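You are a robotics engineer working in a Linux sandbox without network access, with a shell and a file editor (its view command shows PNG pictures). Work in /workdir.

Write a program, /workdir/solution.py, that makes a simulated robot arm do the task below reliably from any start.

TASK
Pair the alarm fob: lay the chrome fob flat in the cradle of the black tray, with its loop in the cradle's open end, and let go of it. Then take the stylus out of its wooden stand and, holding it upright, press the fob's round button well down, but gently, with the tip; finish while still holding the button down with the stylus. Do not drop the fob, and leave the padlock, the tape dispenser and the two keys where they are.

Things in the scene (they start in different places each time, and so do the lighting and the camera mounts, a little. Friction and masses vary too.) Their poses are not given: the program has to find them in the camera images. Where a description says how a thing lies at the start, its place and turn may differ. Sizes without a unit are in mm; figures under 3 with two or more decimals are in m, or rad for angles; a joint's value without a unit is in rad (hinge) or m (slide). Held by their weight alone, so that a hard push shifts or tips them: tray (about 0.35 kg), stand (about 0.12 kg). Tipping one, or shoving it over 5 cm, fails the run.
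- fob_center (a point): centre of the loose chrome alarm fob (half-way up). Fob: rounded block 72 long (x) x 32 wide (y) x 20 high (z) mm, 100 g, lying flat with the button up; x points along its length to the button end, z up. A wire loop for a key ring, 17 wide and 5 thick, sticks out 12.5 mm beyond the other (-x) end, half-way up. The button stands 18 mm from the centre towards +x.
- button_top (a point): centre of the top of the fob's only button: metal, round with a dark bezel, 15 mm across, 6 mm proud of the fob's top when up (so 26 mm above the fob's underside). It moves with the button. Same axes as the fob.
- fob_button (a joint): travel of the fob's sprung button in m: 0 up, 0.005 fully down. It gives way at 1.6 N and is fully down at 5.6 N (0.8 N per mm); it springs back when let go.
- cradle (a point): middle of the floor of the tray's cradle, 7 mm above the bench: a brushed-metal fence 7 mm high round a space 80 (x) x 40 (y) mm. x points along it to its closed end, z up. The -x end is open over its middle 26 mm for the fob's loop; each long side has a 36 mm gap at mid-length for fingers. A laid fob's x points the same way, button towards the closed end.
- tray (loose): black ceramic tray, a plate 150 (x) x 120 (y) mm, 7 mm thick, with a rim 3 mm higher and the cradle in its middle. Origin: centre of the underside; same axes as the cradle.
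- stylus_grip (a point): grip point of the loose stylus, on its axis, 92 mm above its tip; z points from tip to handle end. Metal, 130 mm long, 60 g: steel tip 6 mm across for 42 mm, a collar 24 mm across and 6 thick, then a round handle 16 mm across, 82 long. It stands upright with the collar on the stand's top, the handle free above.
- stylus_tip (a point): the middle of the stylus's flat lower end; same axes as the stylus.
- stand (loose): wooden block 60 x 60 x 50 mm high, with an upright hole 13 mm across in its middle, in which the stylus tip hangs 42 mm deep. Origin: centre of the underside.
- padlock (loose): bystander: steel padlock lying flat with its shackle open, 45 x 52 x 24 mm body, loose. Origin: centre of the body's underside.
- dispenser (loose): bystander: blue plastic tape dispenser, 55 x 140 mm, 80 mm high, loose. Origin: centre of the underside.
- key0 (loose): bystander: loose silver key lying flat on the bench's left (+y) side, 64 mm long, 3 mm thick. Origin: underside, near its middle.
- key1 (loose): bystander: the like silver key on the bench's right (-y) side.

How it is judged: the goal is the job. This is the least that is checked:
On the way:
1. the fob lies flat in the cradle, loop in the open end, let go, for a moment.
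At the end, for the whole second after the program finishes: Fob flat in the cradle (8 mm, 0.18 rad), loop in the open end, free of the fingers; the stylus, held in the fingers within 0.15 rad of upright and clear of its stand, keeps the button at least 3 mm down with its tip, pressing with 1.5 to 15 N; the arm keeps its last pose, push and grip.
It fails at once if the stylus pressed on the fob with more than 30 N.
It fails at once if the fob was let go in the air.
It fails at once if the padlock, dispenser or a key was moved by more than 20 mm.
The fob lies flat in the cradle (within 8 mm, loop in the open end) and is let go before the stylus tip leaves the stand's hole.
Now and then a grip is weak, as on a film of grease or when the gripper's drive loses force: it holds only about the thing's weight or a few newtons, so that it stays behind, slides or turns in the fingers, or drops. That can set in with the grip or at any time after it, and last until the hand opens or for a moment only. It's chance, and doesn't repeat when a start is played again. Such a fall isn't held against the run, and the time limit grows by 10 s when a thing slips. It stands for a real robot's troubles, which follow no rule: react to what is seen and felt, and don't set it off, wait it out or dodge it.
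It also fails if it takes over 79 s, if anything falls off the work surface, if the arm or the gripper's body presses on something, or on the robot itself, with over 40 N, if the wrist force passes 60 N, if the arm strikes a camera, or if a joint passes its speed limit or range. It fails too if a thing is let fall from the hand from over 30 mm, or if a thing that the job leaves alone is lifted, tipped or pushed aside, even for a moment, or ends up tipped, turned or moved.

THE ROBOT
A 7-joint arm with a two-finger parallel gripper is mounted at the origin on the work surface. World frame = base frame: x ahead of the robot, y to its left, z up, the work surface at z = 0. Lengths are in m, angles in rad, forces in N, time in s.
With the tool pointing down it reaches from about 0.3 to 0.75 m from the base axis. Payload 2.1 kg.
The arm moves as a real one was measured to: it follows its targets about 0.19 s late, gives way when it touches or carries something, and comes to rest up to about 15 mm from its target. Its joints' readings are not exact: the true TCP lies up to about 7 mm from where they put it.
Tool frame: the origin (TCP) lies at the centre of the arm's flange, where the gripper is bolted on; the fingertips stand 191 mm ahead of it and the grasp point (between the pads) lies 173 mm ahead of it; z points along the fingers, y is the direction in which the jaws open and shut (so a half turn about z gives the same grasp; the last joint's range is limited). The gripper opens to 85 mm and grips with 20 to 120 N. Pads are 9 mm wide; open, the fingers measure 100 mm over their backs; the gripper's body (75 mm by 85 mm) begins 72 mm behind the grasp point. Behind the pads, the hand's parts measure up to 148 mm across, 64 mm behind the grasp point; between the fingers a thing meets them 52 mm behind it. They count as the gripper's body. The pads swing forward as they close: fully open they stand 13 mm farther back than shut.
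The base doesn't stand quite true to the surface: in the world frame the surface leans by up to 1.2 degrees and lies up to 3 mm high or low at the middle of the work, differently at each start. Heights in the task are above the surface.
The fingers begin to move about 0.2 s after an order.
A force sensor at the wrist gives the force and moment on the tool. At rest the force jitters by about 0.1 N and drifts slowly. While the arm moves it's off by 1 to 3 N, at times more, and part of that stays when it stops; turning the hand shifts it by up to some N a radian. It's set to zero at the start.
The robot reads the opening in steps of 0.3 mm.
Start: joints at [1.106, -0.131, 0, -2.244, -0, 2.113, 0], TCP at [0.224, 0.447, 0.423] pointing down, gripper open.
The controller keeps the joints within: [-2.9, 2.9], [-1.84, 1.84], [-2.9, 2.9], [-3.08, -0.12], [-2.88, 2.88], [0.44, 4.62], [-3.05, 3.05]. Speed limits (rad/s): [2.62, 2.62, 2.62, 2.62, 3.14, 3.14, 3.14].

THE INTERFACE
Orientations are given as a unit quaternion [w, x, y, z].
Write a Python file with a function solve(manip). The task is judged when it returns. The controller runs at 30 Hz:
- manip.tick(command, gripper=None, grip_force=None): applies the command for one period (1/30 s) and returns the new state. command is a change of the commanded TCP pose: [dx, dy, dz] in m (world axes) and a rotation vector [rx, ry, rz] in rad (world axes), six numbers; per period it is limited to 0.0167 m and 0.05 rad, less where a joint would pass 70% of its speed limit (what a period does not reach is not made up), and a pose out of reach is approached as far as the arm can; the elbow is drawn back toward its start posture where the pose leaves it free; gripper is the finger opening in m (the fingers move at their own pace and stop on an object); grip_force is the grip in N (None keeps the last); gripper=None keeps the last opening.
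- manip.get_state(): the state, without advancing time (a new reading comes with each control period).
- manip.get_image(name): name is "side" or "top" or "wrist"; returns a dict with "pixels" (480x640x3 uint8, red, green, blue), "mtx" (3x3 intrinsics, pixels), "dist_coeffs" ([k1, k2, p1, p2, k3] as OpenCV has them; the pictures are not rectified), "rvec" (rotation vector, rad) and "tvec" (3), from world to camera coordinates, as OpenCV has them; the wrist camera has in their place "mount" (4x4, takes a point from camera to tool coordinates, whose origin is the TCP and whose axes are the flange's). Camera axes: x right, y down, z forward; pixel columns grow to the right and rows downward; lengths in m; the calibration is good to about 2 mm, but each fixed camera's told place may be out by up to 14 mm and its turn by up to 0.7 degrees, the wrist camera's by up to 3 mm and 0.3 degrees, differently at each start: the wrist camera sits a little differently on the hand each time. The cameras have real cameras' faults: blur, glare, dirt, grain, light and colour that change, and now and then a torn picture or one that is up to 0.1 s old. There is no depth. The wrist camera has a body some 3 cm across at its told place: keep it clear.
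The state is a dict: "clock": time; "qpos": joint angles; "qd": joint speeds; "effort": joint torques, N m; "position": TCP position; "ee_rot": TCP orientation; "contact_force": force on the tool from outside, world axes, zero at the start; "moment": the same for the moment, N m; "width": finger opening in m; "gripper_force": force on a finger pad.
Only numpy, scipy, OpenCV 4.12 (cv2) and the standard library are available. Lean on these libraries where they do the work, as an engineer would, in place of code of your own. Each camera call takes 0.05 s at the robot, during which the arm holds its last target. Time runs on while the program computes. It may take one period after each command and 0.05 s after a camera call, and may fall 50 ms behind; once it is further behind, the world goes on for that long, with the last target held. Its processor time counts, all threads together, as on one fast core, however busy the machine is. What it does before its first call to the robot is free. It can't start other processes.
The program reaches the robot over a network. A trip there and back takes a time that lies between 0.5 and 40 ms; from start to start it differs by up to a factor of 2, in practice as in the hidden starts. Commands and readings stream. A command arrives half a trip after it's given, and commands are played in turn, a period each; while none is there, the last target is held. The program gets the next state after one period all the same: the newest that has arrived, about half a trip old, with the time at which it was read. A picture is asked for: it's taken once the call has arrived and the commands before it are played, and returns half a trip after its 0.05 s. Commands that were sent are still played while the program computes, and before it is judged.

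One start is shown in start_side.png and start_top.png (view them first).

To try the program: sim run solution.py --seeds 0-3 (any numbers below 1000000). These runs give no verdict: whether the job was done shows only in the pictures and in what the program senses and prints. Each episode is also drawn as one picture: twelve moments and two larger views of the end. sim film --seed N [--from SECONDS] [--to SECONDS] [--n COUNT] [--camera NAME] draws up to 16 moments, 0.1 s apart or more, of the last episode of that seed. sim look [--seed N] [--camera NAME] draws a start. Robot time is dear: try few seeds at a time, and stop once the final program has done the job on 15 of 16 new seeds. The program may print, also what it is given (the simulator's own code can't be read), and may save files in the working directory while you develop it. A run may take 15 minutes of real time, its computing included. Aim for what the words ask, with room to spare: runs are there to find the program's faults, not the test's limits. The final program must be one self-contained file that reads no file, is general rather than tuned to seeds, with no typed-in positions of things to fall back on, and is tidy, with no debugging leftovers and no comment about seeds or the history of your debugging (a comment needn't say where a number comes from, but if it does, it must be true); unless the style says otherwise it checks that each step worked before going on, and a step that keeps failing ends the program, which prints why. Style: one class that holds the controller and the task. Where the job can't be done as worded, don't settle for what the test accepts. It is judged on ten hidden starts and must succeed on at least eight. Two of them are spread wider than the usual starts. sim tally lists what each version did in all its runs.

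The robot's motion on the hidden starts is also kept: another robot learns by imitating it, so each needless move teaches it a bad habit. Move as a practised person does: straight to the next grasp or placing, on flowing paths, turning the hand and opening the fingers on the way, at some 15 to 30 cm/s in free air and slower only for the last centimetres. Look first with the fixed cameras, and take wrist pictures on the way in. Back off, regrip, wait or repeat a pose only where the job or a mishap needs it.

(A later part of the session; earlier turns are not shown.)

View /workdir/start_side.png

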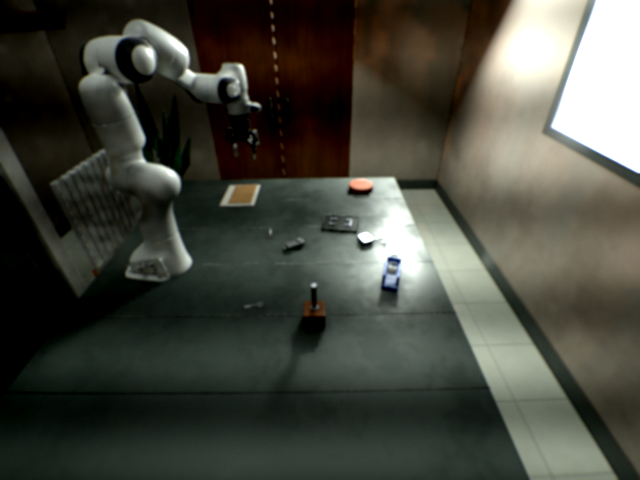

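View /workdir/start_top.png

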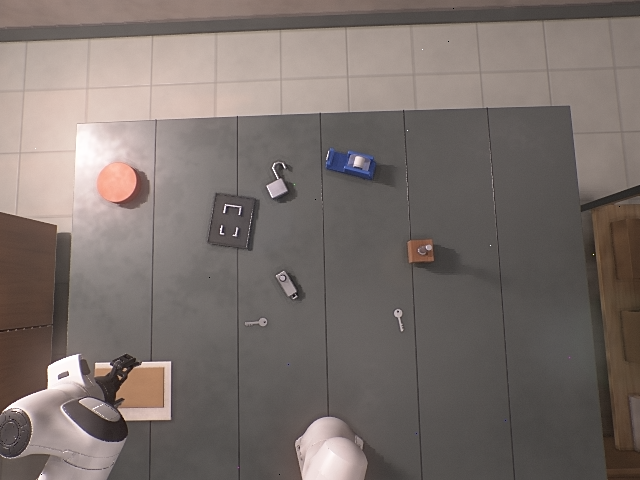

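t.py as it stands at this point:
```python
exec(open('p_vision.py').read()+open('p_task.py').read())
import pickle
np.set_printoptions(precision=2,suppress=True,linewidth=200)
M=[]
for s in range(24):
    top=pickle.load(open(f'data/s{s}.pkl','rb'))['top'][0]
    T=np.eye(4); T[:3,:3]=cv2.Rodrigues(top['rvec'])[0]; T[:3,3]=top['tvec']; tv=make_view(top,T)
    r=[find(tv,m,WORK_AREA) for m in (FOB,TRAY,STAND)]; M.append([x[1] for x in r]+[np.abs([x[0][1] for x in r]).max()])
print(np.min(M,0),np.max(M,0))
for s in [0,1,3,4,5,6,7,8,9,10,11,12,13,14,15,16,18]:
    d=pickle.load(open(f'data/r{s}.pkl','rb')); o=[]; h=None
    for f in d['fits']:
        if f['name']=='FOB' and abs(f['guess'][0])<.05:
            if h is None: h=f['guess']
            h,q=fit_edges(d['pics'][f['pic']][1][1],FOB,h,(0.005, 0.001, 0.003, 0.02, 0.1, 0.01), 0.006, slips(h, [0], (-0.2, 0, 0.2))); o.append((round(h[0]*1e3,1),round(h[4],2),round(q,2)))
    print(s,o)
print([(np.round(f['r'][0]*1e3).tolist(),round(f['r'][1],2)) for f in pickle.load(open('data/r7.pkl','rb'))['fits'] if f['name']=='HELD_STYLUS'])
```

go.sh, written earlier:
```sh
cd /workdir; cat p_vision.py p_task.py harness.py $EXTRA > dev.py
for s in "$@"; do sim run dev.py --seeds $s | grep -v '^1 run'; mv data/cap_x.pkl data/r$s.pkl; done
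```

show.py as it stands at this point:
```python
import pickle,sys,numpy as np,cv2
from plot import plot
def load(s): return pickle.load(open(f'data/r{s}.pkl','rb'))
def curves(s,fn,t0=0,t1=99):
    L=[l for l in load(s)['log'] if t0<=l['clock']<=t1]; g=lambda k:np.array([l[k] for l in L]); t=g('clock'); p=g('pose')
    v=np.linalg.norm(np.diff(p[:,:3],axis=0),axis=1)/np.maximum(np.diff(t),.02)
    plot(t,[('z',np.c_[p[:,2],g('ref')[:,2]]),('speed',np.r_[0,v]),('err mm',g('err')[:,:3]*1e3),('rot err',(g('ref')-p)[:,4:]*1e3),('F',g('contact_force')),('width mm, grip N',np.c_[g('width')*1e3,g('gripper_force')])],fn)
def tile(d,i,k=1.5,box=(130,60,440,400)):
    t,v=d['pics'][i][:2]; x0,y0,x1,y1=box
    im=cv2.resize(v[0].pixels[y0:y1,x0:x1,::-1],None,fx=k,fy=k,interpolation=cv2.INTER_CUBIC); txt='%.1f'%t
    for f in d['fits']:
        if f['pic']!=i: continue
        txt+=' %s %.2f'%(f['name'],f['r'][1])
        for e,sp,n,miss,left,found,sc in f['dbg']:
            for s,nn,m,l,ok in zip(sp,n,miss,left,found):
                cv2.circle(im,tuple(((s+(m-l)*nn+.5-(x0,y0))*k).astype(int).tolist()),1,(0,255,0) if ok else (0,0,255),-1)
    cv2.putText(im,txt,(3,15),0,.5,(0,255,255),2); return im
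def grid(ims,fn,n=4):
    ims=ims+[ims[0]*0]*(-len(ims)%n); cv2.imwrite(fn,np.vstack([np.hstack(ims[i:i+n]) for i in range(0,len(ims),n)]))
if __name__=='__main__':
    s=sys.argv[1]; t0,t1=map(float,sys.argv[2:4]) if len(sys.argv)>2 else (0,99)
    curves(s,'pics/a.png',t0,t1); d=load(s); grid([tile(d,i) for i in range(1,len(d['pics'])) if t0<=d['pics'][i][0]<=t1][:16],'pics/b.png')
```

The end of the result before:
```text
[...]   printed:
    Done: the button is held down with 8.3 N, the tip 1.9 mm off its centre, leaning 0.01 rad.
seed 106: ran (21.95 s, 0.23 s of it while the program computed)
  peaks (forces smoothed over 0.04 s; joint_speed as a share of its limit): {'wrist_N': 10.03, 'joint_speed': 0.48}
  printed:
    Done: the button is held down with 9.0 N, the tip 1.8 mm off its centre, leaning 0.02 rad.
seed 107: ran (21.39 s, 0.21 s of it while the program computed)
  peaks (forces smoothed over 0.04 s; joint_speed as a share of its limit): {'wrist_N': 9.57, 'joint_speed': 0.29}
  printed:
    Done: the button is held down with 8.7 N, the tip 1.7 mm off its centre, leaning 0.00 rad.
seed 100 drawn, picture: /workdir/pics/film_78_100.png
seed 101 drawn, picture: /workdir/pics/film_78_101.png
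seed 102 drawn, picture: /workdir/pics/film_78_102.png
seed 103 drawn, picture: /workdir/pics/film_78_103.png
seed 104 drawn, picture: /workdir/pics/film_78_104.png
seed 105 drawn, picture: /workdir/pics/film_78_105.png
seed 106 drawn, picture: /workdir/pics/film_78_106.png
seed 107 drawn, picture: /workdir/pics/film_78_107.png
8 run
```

```bash
cd /workdir; sim run solution.py --seeds 108-115 | grep -v 'drawn\|printed'; cat > t.py <<'E'
import cv2,glob,numpy as np
F=[sorted(glob.glob(f'pics/film_*_{s}.png'))[-1] for s in range(100,116)]
I=[cv2.imread(f) for f in F]
def g(T,n,fn):
    for s,t in zip(range(100,116),T): cv2.putText(t,str(s),(5,40),0,.7,(0,255,255),2)
    cv2.imwrite(fn,np.vstack([np.hstack(T[i:i+n]) for i in range(0,16,n)]))
g([cv2.resize(i[675+40:675+330,150:400],None,fx=1.7,fy=1.7,interpolation=cv2.INTER_CUBIC) for i in I],4,'pics/a.png')
g([i[675+50:675+350,690:1130].copy() for i in I],4,'pics/b.png')
E
python3 t.py
```

View /workdir/pics/a.png

View /workdir/pics/b.png

```text
seed 108: ran (21.58 s, 0.27 s of it while the program computed)
  peaks (forces smoothed over 0.04 s; joint_speed as a share of its limit): {'wrist_N': 9.43, 'joint_speed': 0.4}
    Done: the button is held down with 8.7 N, the tip 2.2 mm off its centre, leaning 0.03 rad.
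seed 109: ran (19.42 s, 0.24 s of it while the program computed)
  peaks (forces smoothed over 0.04 s; joint_speed as a share of its limit): {'wrist_N': 7.47, 'joint_speed': 0.36}
    Done: the button is held down with 7.9 N, the tip 1.2 mm off its centre, leaning 0.02 rad.
seed 110: ran (21.62 s, 0.27 s of it while the program computed)
  peaks (forces smoothed over 0.04 s; joint_speed as a share of its limit): {'wrist_N': 9.73, 'joint_speed': 0.52}
    Done: the button is held down with 7.9 N, the tip 1.7 mm off its centre, leaning 0.02 rad.
seed 111: ran (22.53 s, 0.24 s of it while the program computed)
  peaks (forces smoothed over 0.04 s; joint_speed as a share of its limit): {'wrist_N': 9.62, 'joint_speed': 0.52}
    Done: the button is held down with 7.7 N, the tip 2.7 mm off its centre, leaning 0.01 rad.
seed 112: ran (21.71 s, 0.23 s of it while the program computed)
  peaks (forces smoothed over 0.04 s; joint_speed as a share of its limit): {'wrist_N': 9.4, 'joint_speed': 0.5}
    Done: the button is held down with 8.8 N, the tip 1.6 mm off its centre, leaning 0.02 rad.
seed 113: ran (20.75 s, 0.24 s of it while the program computed)
  peaks (forces smoothed over 0.04 s; joint_speed as a share of its limit): {'wrist_N': 9.32, 'joint_speed': 0.52}
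    Done: the button is held down with 8.8 N, the tip 1.1 mm off its centre, leaning 0.01 rad.
seed 114: ran (34.63 s, 0.23 s of it while the program computed)
  peaks (forces smoothed over 0.04 s; joint_speed as a share of its limit): {'wrist_N': 10.16, 'joint_speed': 0.25}
    20.7 s, use_stylus: the stylus doesn't hold the button down upright
    24.9 s, use_stylus: the stylus doesn't hold the button down upright
    29.1 s, use_stylus: the stylus doesn't hold the button down upright
    33.3 s, use_stylus: the stylus doesn't hold the button down upright
    Stopped: use_stylus keeps failing
seed 115: ran (21.15 s, 0.25 s of it while the program computed)
  peaks (forces smoothed over 0.04 s; joint_speed as a share of its limit): {'wrist_N': 9.62, 'joint_speed': 0.23}
    Done: the button is held down with 8.8 N, the tip 2.9 mm off its centre, leaning 0.01 rad.
8 run
```

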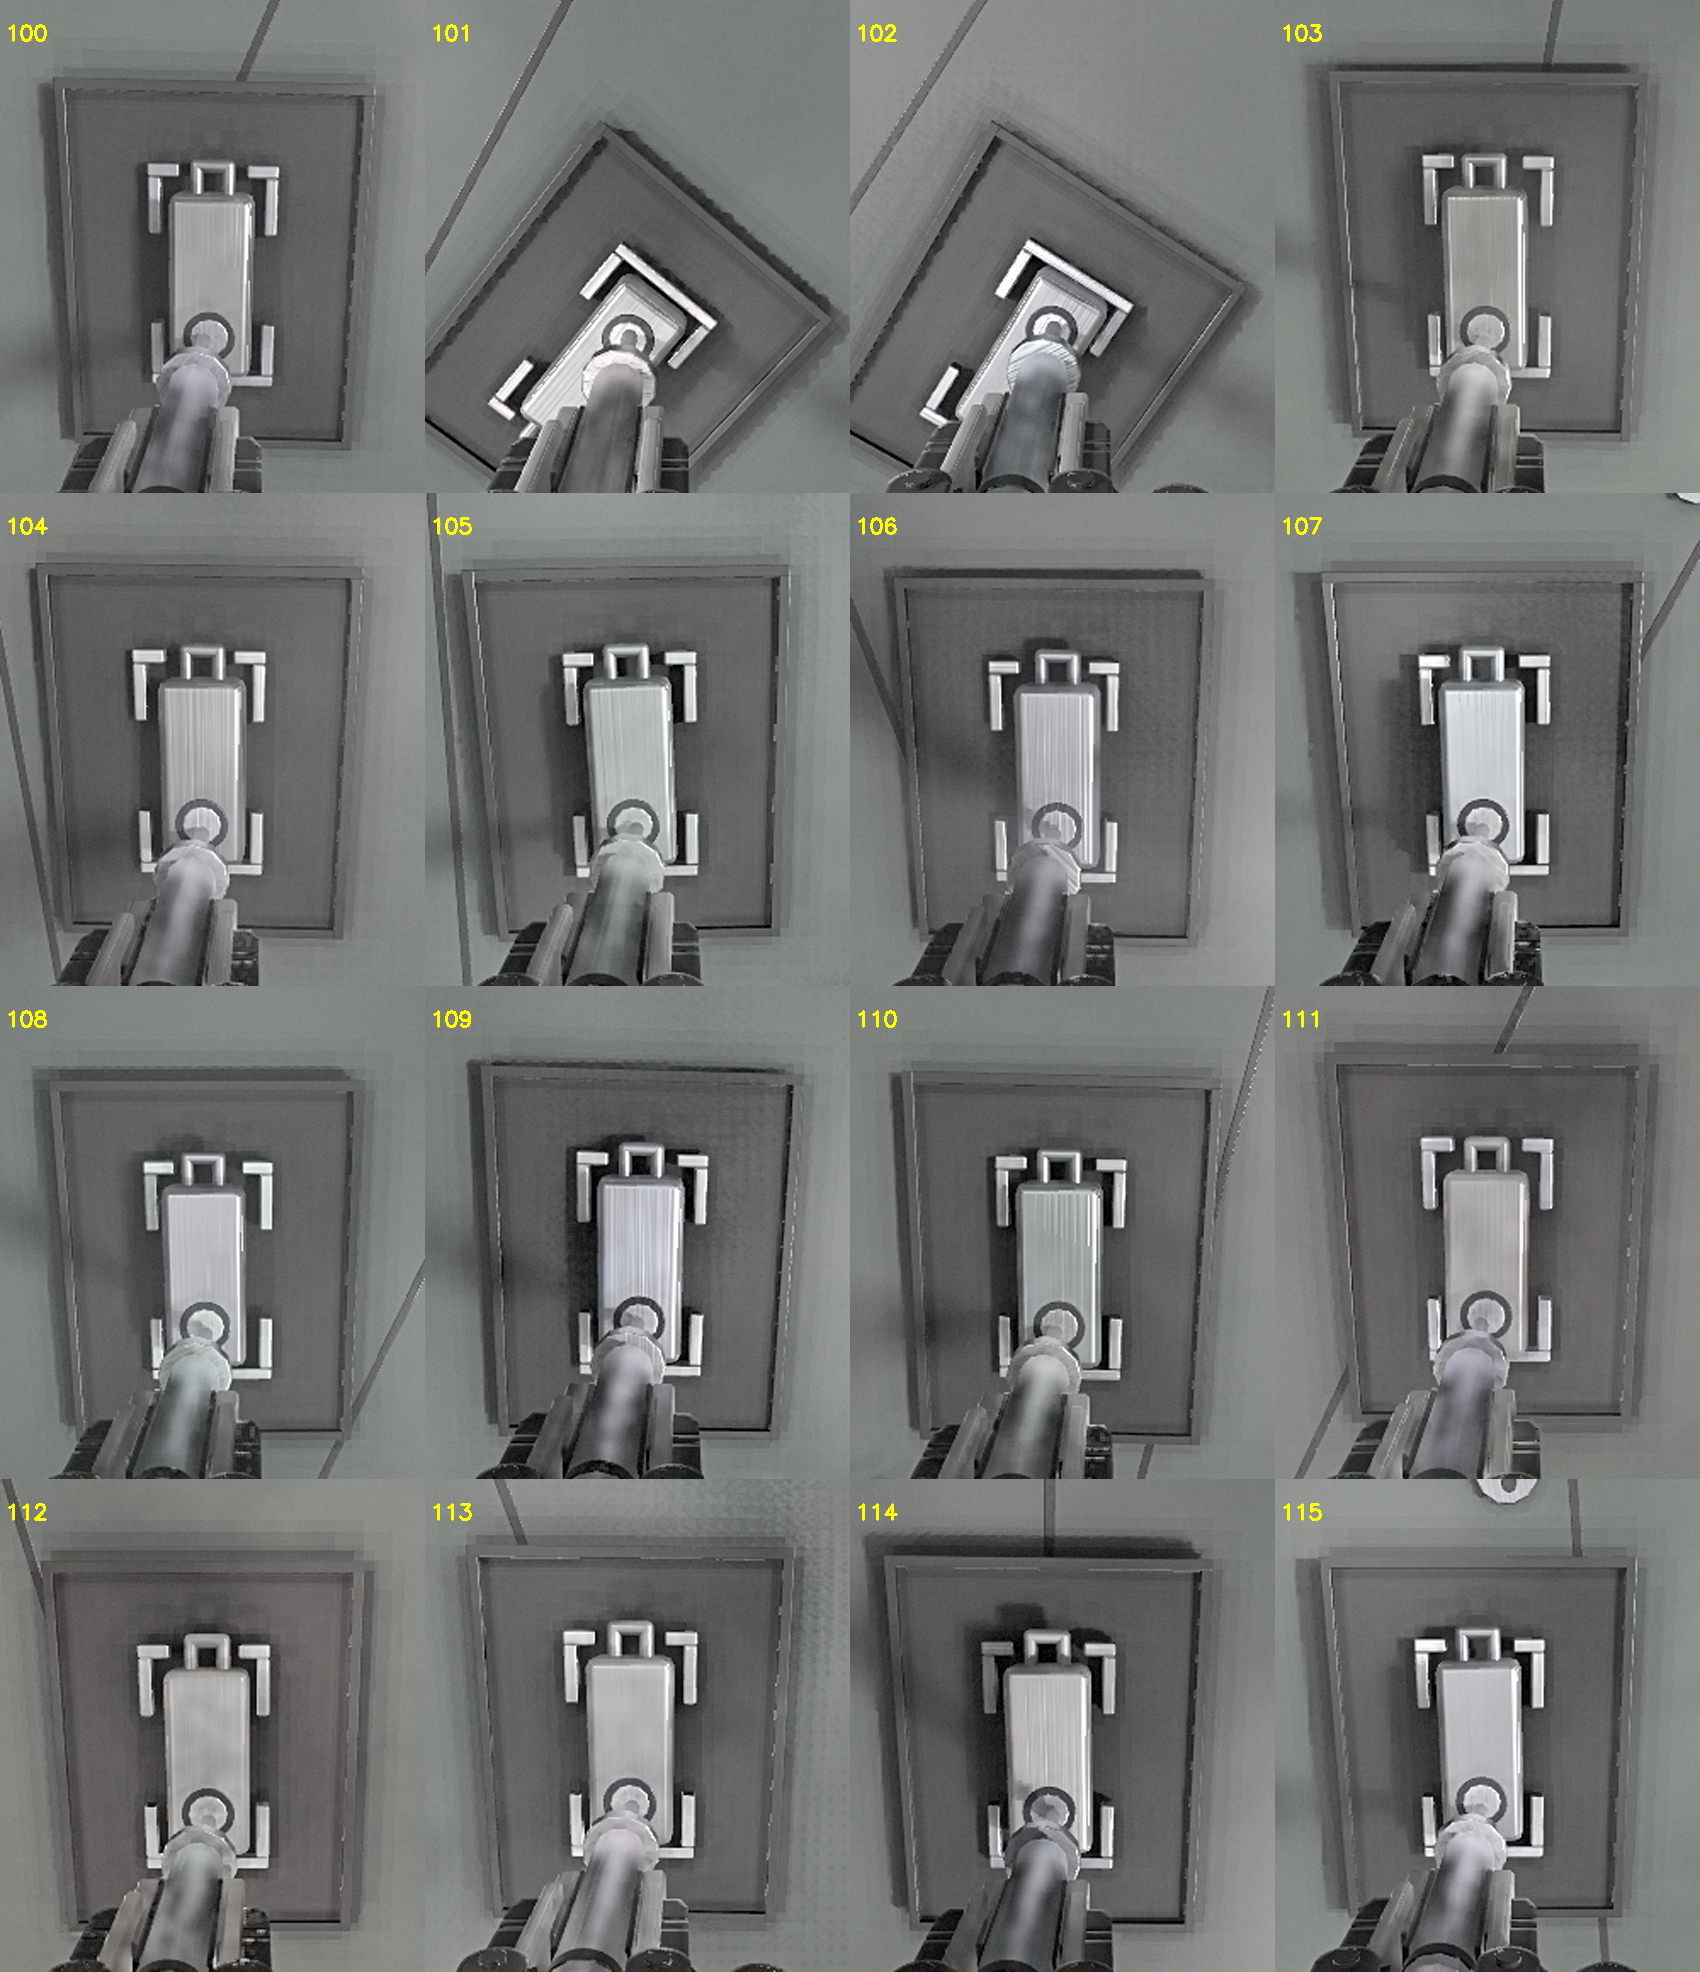

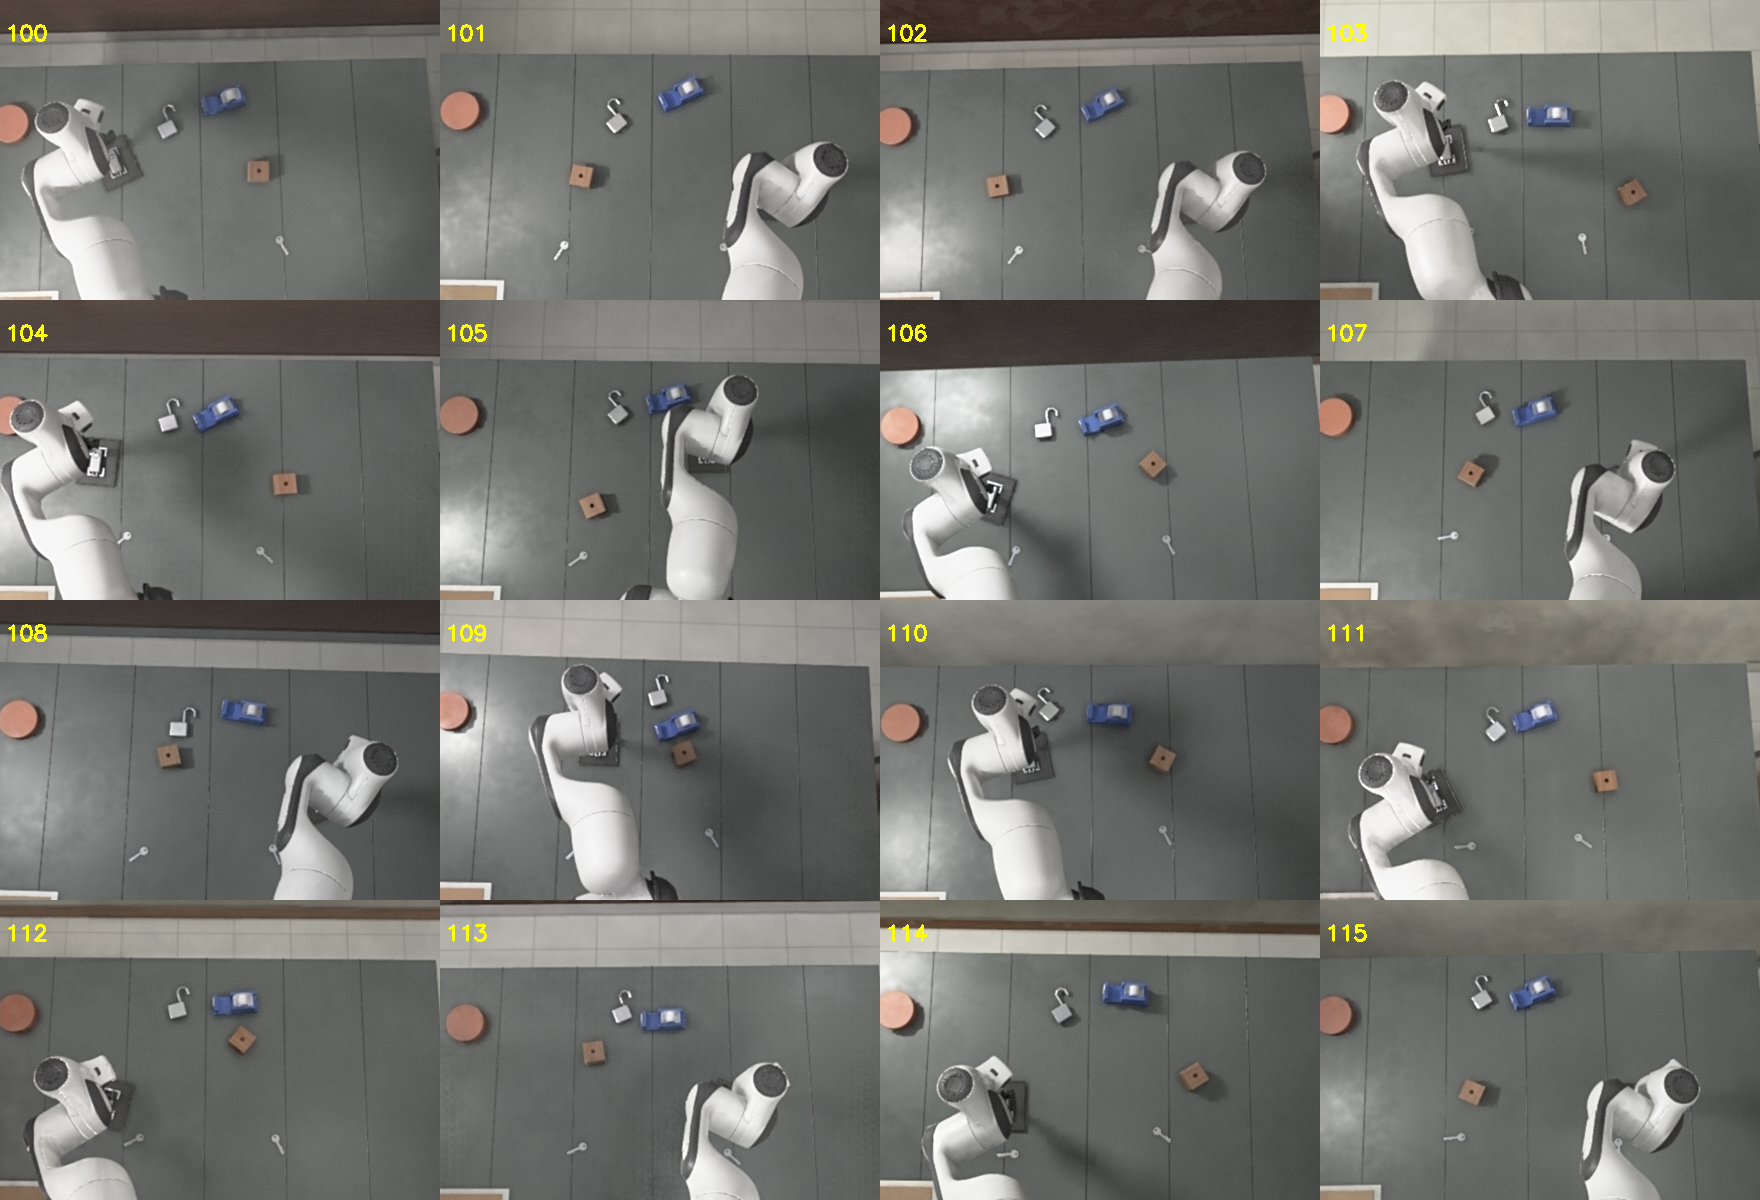

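```bash
cd /workdir; bash go.sh 114 | sed -n '/sgrasp/,/24.9 s/p' | head -32; python3 show.py 114 14 21
```

View /workdir/pics/b.png

```text
    13.67 sgrasp [0.5, 0.8, 0.5] 1.00
    14.87 heldS [-0.1, -1.0, 0.1, 0.0, 22.9, -1.3, -2.2, -1.2, -91.9, 958.3] 0.70
    17.47 heldS [-0.4, -0.9, 2.0, -0.0, 1.6, -4.4, -0.6, -1.3, -90.0, 1000.0] 0.62
    17.83 heldS [-1.2, -0.5, 3.7, 0.0, -5.4, -0.0, -0.7, -0.5, -88.3, 958.3] 0.85
    17.83 tray2 [465.6, 255.8, -2.3, 1.2, -13.4, -3.8] 0.94
    17.83 fob2 [464.6, 256.3, 4.6, 4.4, -14.1, -4.4, 0.4, 0.2, -0.1] 1.00
    18.29 heldS [-0.5, -0.8, 1.6, 0.0, 8.6, 1.1, -1.3, -0.7, -90.4, 1000.0] 0.70
    18.29 tray2 [465.2, 256.3, -2.4, 5.6, -11.5, -5.2] 0.93
    18.29 fob2 [464.2, 256.8, 4.2, 10.1, -12.2, -5.8, 0.4, 0.2, -0.4] 0.97
    20.26 heldS [-0.0, -0.1, 4.8, 0.0, -50.7, 9.8, 4.7, 0.8, -87.0, 958.3] 0.70
    20.69 press [7.1, 1.6, -7.6, 3.1, 53.4] 8.72
    20.7 s, use_stylus: the stylus doesn't hold the button down upright
    21.65 heldS [-0.4, -0.2, 5.3, 0.0, -51.1, 4.6, 4.3, 0.3, -86.6, 1000.0] 0.69
    22.02 heldS [-0.8, -0.6, 2.6, 0.0, 2.8, 1.1, -1.1, -0.5, -89.4, 1000.0] 0.73
    22.02 tray2 [465.2, 256.1, -3.1, 4.7, -10.7, -3.5] 0.95
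    22.02 fob2 [464.2, 256.7, 3.6, 9.8, -11.7, -4.0, 0.4, 0.3, -0.3] 0.97
    22.48 heldS [-0.9, -0.7, 3.3, -0.0, -6.1, -4.1, -0.4, -1.1, -88.7, 1000.0] 0.85
    22.48 tray2 [465.4, 256.1, -2.7, 5.2, -11.2, -4.9] 0.96
    22.48 fob2 [464.4, 256.6, 3.9, 7.3, -11.4, -5.2, 0.4, 0.2, -0.3] 0.95
    24.51 heldS [-0.1, -0.1, 4.9, 0.0, -51.0, 7.5, 4.6, 0.6, -86.9, 958.3] 0.70
    24.88 press [7.3, 2.6, -7.2, 3.2, 58.7] 9.11
    24.9 s, use_stylus: the stylus doesn't hold the button down upright
```

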